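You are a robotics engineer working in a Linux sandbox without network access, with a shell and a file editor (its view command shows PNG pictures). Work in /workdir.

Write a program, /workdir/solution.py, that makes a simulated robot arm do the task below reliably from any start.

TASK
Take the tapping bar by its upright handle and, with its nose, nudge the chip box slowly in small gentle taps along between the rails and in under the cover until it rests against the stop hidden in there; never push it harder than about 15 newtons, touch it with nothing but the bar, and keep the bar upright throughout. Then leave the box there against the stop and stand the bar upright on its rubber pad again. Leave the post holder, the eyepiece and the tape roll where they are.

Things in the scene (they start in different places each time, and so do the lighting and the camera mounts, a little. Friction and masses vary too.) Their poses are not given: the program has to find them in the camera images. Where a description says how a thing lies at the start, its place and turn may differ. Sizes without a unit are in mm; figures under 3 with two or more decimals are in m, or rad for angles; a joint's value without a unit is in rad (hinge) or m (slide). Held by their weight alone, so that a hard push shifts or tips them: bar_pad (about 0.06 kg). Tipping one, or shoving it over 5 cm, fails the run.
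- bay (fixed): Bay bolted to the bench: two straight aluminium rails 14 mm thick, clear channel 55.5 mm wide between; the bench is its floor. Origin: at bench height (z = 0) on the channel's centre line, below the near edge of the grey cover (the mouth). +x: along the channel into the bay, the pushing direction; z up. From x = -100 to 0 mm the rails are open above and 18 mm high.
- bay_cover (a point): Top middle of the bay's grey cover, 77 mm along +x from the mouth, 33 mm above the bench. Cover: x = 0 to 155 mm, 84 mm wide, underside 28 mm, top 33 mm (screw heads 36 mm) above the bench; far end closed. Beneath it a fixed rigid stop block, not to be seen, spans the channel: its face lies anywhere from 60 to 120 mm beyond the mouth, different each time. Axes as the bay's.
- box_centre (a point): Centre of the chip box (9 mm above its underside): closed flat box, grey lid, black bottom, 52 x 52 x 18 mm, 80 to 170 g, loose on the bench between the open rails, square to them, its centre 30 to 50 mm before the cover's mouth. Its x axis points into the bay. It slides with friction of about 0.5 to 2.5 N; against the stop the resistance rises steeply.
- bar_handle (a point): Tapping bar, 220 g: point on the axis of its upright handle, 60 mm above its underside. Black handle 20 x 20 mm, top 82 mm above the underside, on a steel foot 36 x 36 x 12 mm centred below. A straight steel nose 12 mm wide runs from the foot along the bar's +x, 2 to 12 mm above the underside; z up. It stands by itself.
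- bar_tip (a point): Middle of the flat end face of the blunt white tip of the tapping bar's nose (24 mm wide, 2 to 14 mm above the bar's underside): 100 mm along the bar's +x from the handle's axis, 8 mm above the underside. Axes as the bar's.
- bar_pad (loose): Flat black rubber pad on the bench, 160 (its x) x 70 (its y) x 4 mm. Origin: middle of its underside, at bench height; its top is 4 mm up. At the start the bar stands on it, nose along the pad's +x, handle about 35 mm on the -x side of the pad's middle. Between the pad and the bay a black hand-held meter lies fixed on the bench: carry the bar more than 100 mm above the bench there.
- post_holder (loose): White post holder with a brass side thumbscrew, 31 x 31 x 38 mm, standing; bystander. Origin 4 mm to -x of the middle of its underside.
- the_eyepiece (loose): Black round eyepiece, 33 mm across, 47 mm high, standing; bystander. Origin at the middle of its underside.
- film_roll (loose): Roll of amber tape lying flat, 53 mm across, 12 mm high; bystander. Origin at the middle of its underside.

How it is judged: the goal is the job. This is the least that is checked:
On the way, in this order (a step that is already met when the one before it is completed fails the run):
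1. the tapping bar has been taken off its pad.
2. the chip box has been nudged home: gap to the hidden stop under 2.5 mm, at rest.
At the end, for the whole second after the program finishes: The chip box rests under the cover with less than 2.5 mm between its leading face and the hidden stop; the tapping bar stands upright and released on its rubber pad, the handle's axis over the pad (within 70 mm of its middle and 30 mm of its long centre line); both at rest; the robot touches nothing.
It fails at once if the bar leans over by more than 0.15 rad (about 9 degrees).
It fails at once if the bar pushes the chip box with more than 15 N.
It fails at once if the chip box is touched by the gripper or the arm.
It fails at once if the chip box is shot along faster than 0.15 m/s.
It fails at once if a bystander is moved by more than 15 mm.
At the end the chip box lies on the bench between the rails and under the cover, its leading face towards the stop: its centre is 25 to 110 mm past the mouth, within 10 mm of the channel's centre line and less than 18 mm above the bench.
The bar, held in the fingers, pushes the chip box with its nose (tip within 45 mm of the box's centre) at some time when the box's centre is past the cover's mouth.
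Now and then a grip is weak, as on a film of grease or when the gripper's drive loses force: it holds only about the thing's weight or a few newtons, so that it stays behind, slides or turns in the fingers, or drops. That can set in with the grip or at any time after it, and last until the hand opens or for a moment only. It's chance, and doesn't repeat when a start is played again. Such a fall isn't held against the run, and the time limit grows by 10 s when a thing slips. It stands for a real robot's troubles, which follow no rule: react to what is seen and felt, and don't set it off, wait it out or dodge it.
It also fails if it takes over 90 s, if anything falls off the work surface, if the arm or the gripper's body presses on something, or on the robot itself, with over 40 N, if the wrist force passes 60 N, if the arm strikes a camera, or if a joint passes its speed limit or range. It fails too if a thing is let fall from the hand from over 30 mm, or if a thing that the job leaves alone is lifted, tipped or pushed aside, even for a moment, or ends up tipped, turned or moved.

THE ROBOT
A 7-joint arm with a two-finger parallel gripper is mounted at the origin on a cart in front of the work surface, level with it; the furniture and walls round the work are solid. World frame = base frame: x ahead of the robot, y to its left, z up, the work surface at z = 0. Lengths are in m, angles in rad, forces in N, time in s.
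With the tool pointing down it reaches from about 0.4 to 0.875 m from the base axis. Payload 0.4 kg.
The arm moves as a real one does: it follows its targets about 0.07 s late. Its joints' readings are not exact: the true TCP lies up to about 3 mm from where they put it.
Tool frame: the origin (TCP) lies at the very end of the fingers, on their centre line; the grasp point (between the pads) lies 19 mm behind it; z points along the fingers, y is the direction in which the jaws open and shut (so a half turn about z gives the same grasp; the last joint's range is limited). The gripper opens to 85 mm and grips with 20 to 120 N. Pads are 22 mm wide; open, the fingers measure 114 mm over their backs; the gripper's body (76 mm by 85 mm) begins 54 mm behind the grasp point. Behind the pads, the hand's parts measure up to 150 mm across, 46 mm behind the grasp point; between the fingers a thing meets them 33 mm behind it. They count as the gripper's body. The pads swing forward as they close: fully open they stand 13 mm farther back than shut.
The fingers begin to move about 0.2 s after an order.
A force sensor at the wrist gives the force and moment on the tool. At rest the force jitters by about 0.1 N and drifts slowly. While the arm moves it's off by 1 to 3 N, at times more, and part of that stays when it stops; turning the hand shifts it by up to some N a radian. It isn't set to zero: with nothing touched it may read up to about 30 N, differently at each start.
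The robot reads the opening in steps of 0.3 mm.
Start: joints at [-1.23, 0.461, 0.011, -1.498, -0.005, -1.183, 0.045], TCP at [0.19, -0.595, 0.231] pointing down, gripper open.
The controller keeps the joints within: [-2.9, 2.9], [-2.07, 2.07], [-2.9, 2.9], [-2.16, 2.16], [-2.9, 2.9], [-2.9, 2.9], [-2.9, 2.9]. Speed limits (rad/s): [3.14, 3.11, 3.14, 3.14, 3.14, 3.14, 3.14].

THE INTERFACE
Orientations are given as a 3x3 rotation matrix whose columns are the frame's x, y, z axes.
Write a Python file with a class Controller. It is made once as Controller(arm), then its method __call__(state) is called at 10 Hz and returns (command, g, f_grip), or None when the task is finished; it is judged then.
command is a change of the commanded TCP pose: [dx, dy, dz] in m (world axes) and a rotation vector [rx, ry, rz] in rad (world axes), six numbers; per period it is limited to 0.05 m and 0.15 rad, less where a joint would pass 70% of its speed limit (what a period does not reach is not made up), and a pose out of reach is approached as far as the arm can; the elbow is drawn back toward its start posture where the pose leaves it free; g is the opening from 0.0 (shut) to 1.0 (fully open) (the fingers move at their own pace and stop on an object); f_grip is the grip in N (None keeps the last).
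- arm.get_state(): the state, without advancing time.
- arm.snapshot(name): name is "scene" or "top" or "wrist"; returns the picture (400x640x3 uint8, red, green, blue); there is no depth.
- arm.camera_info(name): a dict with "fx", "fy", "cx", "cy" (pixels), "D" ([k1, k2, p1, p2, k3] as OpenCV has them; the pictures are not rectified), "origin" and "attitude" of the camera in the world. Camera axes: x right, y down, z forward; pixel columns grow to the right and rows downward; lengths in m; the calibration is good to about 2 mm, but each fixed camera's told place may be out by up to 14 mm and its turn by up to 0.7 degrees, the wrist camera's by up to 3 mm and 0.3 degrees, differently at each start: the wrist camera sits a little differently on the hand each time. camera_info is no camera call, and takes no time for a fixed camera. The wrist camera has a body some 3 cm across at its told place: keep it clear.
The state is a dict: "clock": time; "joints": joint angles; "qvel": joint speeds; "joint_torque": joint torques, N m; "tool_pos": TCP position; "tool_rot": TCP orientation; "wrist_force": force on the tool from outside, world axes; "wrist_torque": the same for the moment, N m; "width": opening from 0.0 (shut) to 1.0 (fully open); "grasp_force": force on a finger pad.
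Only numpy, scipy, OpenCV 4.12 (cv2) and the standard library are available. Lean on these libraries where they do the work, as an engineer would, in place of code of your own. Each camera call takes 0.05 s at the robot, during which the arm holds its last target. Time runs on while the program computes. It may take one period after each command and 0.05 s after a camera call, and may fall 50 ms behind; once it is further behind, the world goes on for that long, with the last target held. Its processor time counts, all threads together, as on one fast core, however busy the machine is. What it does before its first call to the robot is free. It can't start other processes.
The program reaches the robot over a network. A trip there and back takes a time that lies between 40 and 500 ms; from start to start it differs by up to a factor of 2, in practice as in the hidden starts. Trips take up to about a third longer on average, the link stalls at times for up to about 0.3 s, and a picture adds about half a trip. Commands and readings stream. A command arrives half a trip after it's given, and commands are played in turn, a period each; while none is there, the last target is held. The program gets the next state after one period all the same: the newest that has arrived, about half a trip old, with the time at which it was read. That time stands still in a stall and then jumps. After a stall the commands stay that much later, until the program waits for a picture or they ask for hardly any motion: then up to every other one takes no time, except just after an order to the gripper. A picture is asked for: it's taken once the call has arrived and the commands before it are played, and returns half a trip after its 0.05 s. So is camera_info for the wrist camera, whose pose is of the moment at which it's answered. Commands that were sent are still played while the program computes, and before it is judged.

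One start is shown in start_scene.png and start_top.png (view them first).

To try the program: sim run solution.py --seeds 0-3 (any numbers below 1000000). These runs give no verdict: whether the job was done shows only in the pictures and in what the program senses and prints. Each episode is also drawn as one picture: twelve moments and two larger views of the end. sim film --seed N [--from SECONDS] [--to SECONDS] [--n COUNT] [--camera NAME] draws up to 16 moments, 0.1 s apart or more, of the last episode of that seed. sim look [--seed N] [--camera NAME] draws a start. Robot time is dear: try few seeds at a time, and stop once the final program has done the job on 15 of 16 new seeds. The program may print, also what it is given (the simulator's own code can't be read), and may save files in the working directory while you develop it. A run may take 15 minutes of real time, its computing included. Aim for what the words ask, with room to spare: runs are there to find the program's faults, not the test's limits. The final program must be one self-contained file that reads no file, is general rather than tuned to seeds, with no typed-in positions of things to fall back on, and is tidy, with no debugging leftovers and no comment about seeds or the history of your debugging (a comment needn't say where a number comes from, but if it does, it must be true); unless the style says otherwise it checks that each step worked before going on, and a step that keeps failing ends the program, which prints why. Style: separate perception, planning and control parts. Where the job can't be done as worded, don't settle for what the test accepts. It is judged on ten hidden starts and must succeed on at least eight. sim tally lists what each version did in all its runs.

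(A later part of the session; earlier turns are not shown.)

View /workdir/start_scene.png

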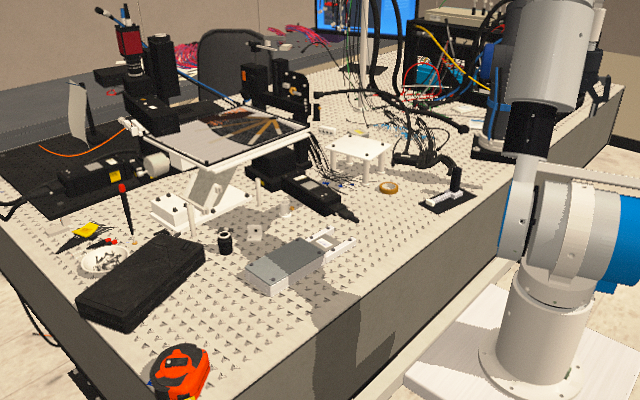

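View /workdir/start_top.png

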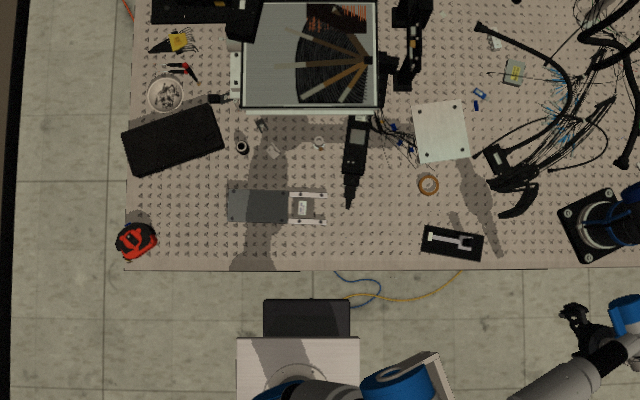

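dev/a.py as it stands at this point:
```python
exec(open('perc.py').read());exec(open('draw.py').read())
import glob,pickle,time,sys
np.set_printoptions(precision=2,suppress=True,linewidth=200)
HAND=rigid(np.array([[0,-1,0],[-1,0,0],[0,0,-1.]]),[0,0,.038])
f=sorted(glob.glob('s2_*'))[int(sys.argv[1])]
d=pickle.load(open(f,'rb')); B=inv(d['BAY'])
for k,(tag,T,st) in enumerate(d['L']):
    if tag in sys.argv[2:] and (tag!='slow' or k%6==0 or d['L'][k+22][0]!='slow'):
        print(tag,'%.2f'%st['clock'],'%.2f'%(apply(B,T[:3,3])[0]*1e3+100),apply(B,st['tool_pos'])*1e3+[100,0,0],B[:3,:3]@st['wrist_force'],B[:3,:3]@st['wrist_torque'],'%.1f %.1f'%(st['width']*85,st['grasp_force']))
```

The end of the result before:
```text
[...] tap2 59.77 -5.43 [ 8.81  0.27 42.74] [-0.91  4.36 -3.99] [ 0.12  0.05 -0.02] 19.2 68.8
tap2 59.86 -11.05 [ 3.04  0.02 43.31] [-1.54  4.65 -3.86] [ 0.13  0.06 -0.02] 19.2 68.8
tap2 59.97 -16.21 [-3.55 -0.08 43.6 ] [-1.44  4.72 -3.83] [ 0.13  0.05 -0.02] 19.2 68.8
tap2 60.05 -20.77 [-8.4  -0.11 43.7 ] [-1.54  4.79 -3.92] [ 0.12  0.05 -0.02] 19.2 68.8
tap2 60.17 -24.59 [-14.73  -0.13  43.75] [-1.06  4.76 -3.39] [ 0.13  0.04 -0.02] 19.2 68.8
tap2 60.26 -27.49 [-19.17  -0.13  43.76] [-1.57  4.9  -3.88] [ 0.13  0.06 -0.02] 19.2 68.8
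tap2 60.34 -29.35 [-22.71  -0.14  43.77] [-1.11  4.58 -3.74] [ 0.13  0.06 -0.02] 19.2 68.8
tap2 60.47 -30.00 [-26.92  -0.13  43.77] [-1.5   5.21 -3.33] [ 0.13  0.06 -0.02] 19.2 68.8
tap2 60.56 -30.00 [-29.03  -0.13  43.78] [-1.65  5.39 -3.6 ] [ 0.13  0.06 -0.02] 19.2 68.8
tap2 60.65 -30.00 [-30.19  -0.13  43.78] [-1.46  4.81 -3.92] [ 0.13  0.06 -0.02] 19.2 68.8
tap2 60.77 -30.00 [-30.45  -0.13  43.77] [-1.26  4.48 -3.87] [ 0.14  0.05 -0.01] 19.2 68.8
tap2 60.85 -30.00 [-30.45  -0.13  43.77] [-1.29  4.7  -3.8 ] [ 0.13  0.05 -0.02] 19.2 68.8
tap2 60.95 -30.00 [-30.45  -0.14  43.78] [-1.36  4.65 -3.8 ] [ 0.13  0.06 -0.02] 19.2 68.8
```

View /workdir/pics/film_14_5.png

```bash
cd /workdir/dev; cat > b.py <<'E'
exec(open('perc.py').read());exec(open('draw.py').read())
import glob,pickle,time,sys
np.set_printoptions(precision=1,suppress=True,linewidth=200)
HAND=rigid(np.array([[0,-1,0],[-1,0,0],[0,0,-1.]]),[0,0,.038])
rows=[]
for f in sorted(glob.glob('s2_*'))[:2]:
    d=pickle.load(open(f,'rb')); o=[]
    for n in ('pre','held','lift','high','low','down','stop','out'):
        im,info,C,T=d[n]; v=View(im,info,C); g=T@inv(HAND)
        b,q=EdgeFit(v,BAR,g).solve([.005,.005,.01,0,0,.03]); e=inv(g)@b
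        print(n,e[:3,3]*1e3,'%.3f %.2f'%(yaw_of(e),q))
        o.append(draw(v,[(BAR,b)],(60,360,130,290),S=2))
    rows+=[np.vstack(o[:4]),np.vstack(o[4:])]
cv2.imwrite('o.png',np.hstack(rows[:4])[...,::-1])
E
python3 b.py; python3 a.py 1 slow | tail -22
```

View /workdir/dev/o.png

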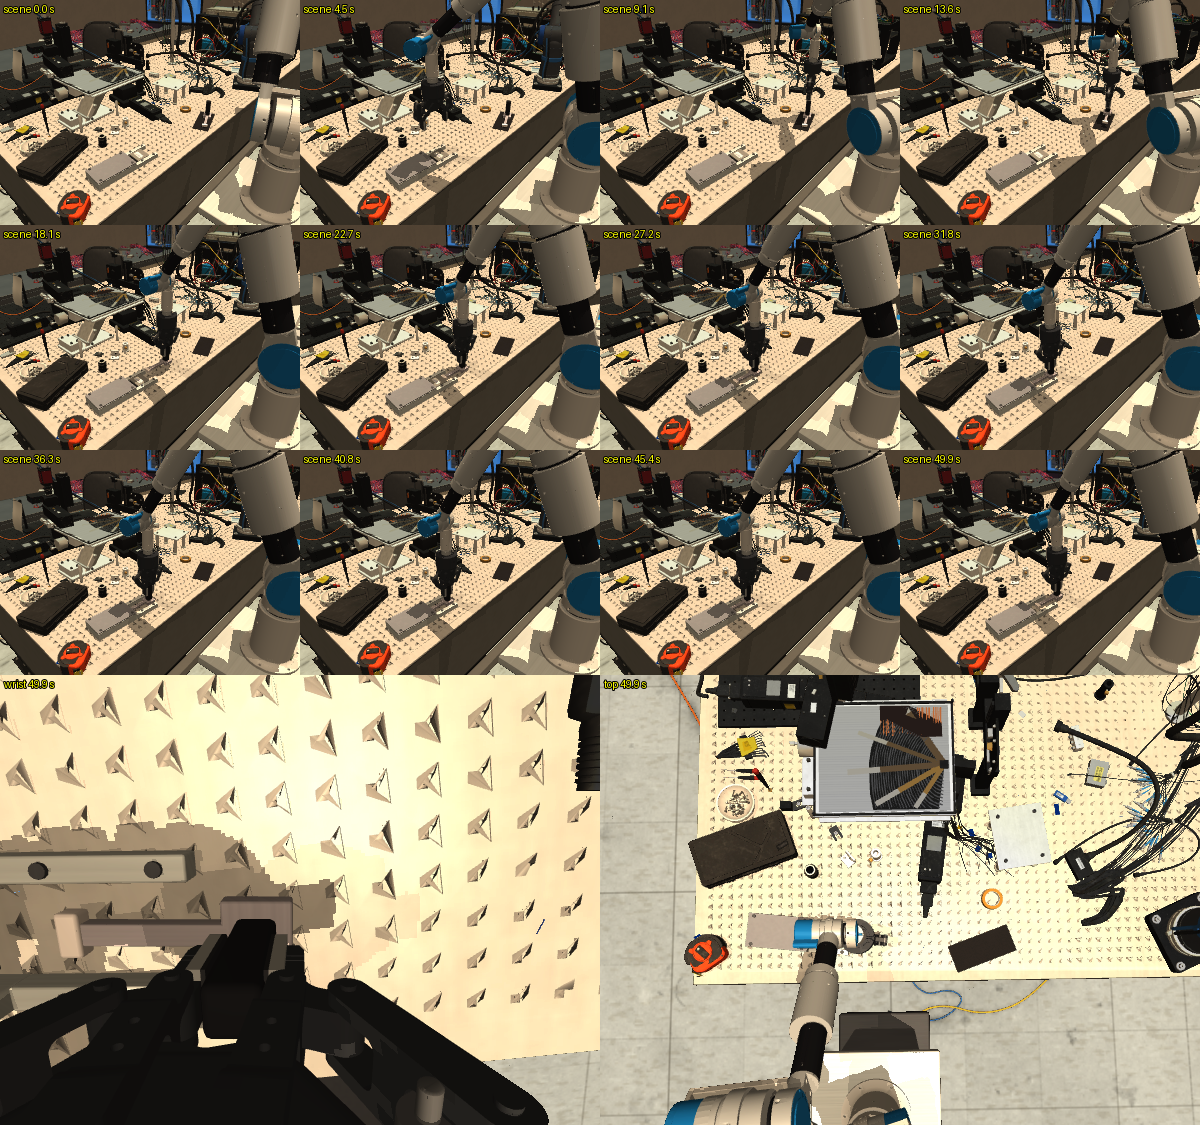

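```text
pre [ 0.5  2.  -6.5] -0.003 0.87
held [ 0.2  1.2 -4.6] 0.004 0.85
lift [ 0.   1.4 -4.7] 0.002 0.82
high [-0.3  1.2 -4.5] -0.001 0.80
low [ 0.1  1.5 -4.7] 0.000 0.80
down [ 2.9  1.8 -5.6] -0.003 0.65
stop [ 0.   2.1 -6.3] -0.008 0.58
out [-0.1  2.1 -4.9] -0.012 0.72
pre [ 0.5  1.4 -4.7] -0.004 0.93
held [-0.7 -0.2  1.8] -0.014 0.86
lift [-0.5  0.5 -3.2] -0.001 0.81
high [-0.3  0.9 -3.7] -0.004 0.83
low [ 2.6  1.9 -4.9] -0.009 0.85
down [ 2.5  1.2 -3.9] -0.006 0.77
stop [-0.3  1.4 -3.9] -0.010 0.89
out [ 2.7  1.7 -4.7] -0.008 0.82
slow 38.76 16.98 [16.25 -0.13 43.85] [-6.26 -1.25 -3.3 ] [-0.11  0.49  0.09] 19.2 68.4
slow 38.87 17.18 [16.46 -0.16 43.89] [-6.17 -1.33 -3.36] [-0.12  0.49  0.09] 19.2 68.4
slow 38.95 17.38 [16.61 -0.17 43.92] [-6.21 -1.42 -3.37] [-0.11  0.49  0.09] 19.2 68.4
slow 39.04 17.58 [16.79 -0.19 43.95] [-6.14 -1.51 -3.46] [-0.11  0.49  0.08] 19.2 68.4
slow 39.17 17.78 [16.96 -0.12 43.69] [-6.38 -1.35 -2.99] [-0.12  0.48  0.08] 19.2 68.4
slow 39.25 17.98 [17.09 -0.09 43.62] [-6.35 -1.42 -2.97] [-0.12  0.48  0.09] 19.2 68.4
slow 39.35 18.18 [17.27 -0.06 43.63] [-6.11 -1.57 -3.29] [-0.12  0.49  0.08] 19.2 68.4
slow 39.46 18.38 [17.42 -0.08 43.67] [-6.35 -1.48 -3.23] [-0.12  0.49  0.08] 19.2 68.4
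slow 39.55 18.58 [17.58 -0.07 43.7 ] [-6.04 -1.6  -3.12] [-0.11  0.49  0.09] 19.2 68.4
slow 39.66 18.78 [17.76 -0.09 43.73] [-6.58 -1.74 -3.62] [-0.15  0.63  0.08] 19.2 68.4
slow 39.76 18.98 [17.83 -0.14 43.76] [-7.15 -1.75 -3.4 ] [-0.17  0.72  0.07] 19.2 68.4
slow 39.86 19.18 [17.94 -0.2  43.8 ] [-7.88 -1.87 -3.31] [-0.22  0.89  0.06] 19.2 68.4
slow 39.96 19.38 [18.02 -0.25 43.83] [-8.73 -2.28 -3.18] [-0.27  1.09  0.04] 19.2 68.4
slow 40.06 19.58 [18.08 -0.22 43.87] [-10.16  -2.27  -2.82] [-0.32  1.35  0.04] 19.2 68.5
slow 40.16 19.78 [18.12 -0.22 43.9 ] [-11.53  -2.73  -2.68] [-0.36  1.61  0.02] 19.2 68.5
slow 40.26 19.98 [18.15 -0.22 43.92] [-12.25  -2.79  -2.27] [-0.38  1.75  0.02] 19.2 68.6
slow 40.36 19.98 [18.17 -0.22 43.95] [-12.96  -2.87  -1.85] [-0.4   1.89  0.01] 19.2 68.6
slow 40.45 19.98 [18.19 -0.23 43.98] [-13.6   -2.61  -1.69] [-0.4   2.    0.01] 19.2 68.7
slow 40.56 19.98 [18.19 -0.23 43.98] [-13.53  -2.74  -1.74] [-0.4   2.    0.01] 19.2 68.7
slow 40.66 19.98 [18.19 -0.22 43.97] [-13.4   -2.65  -1.75] [-0.41  2.    0.01] 19.2 68.7
slow 40.77 19.98 [18.19 -0.23 43.98] [-13.64  -2.86  -1.79] [-0.4   1.99  0.01] 19.2 68.7
slow 40.87 19.98 [18.19 -0.23 43.98] [-13.64  -2.99  -1.71] [-0.4   2.    0.01] 19.2 68.7
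```

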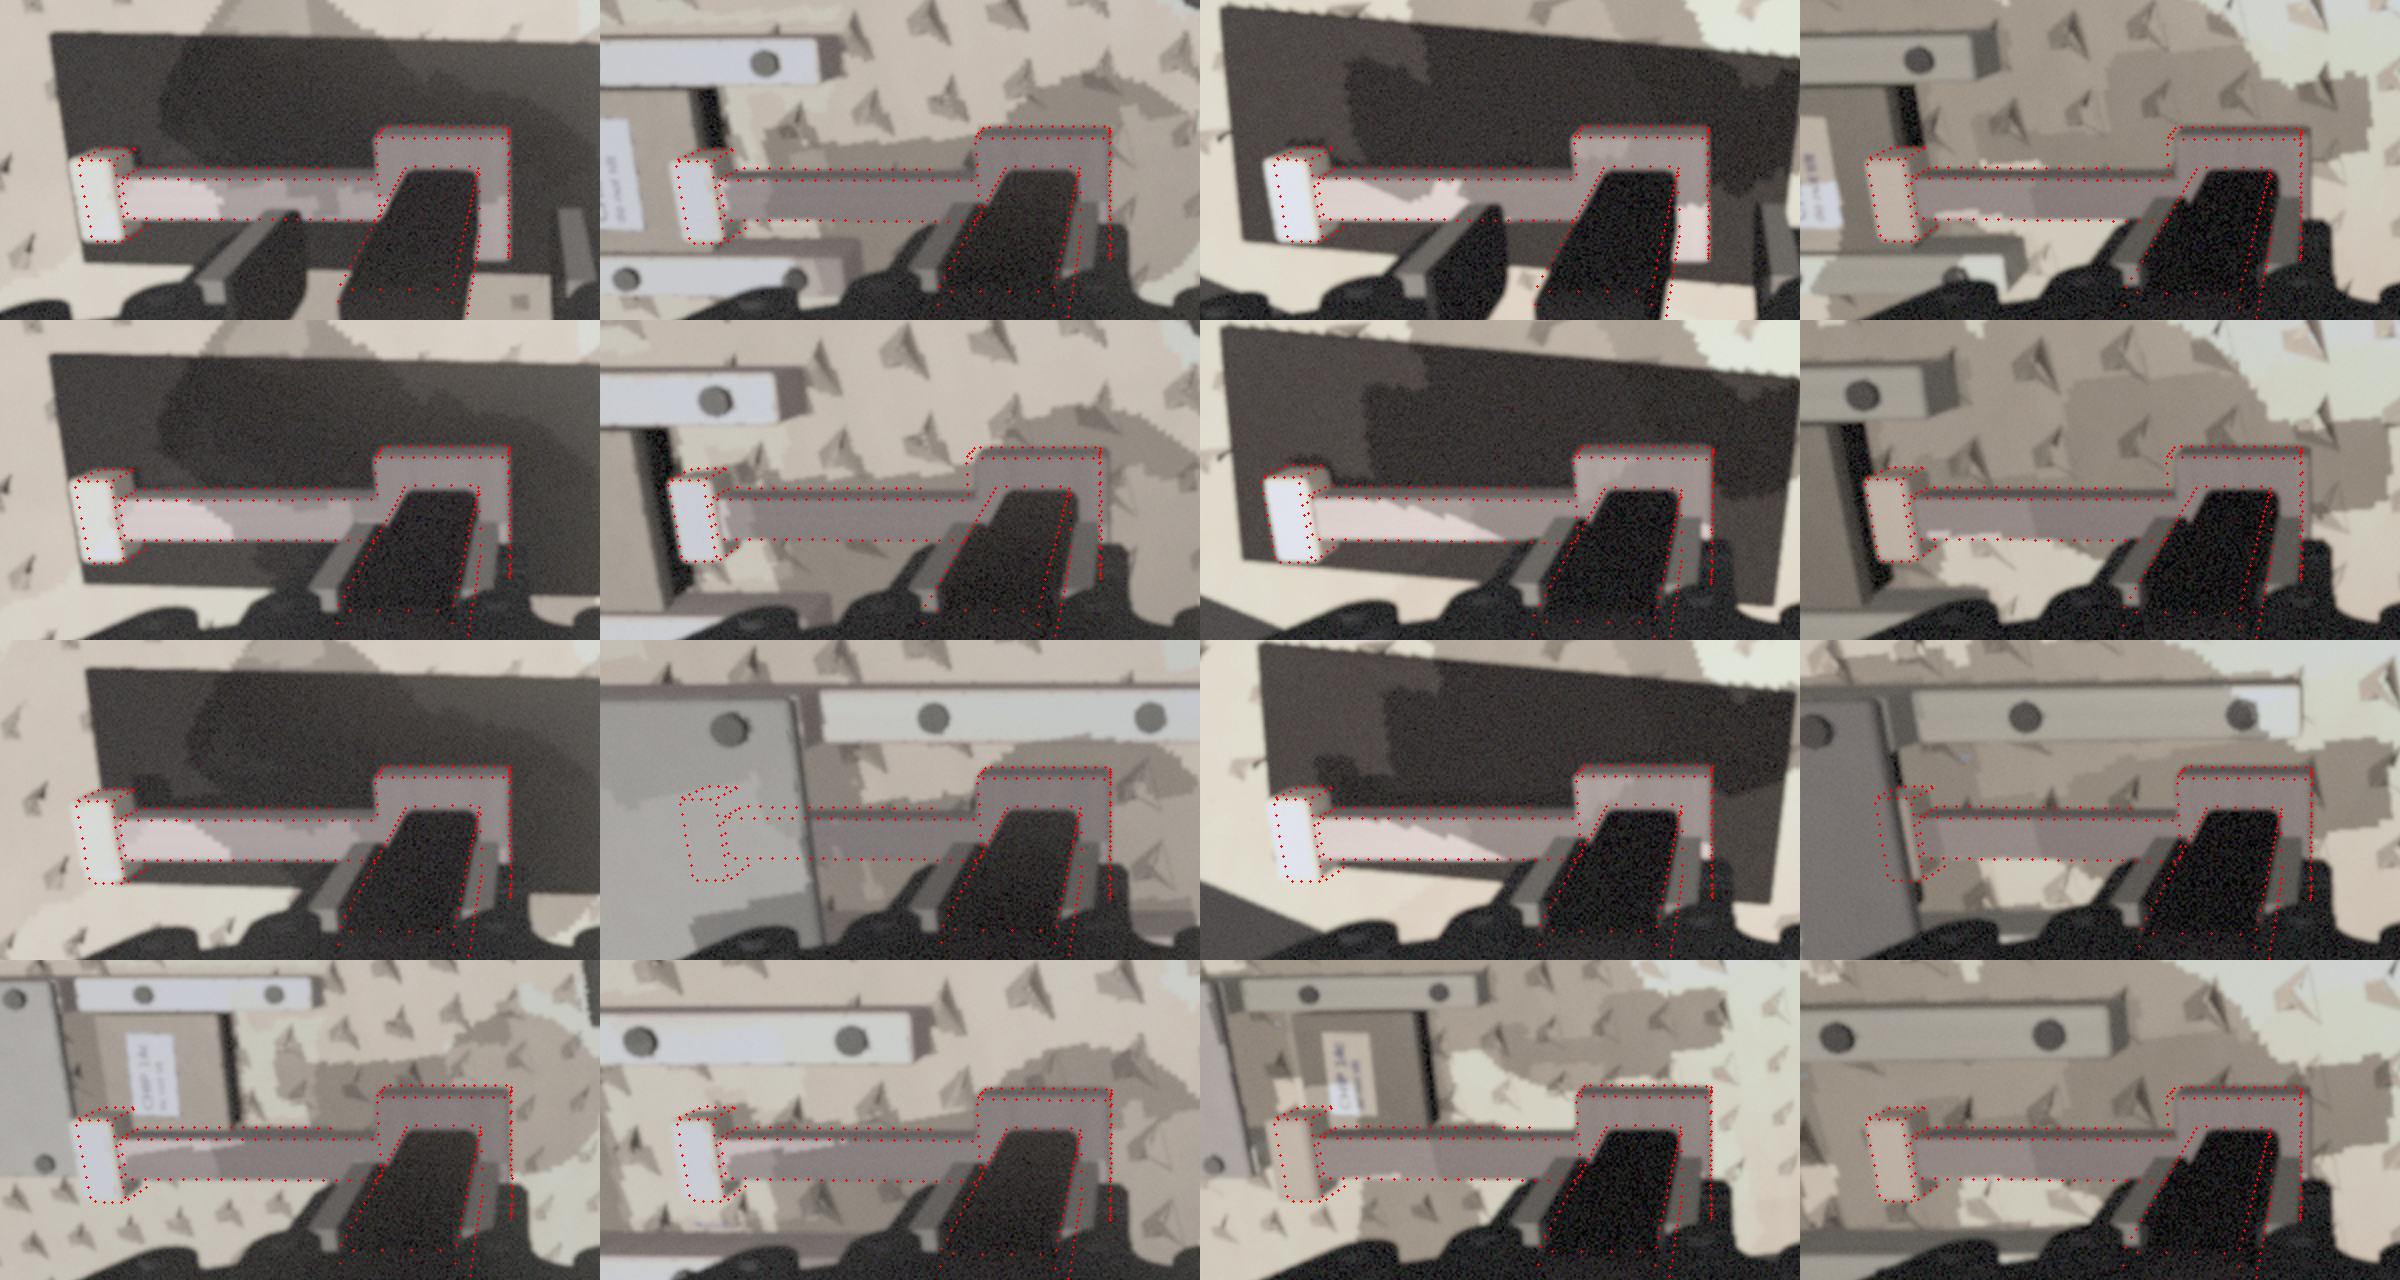

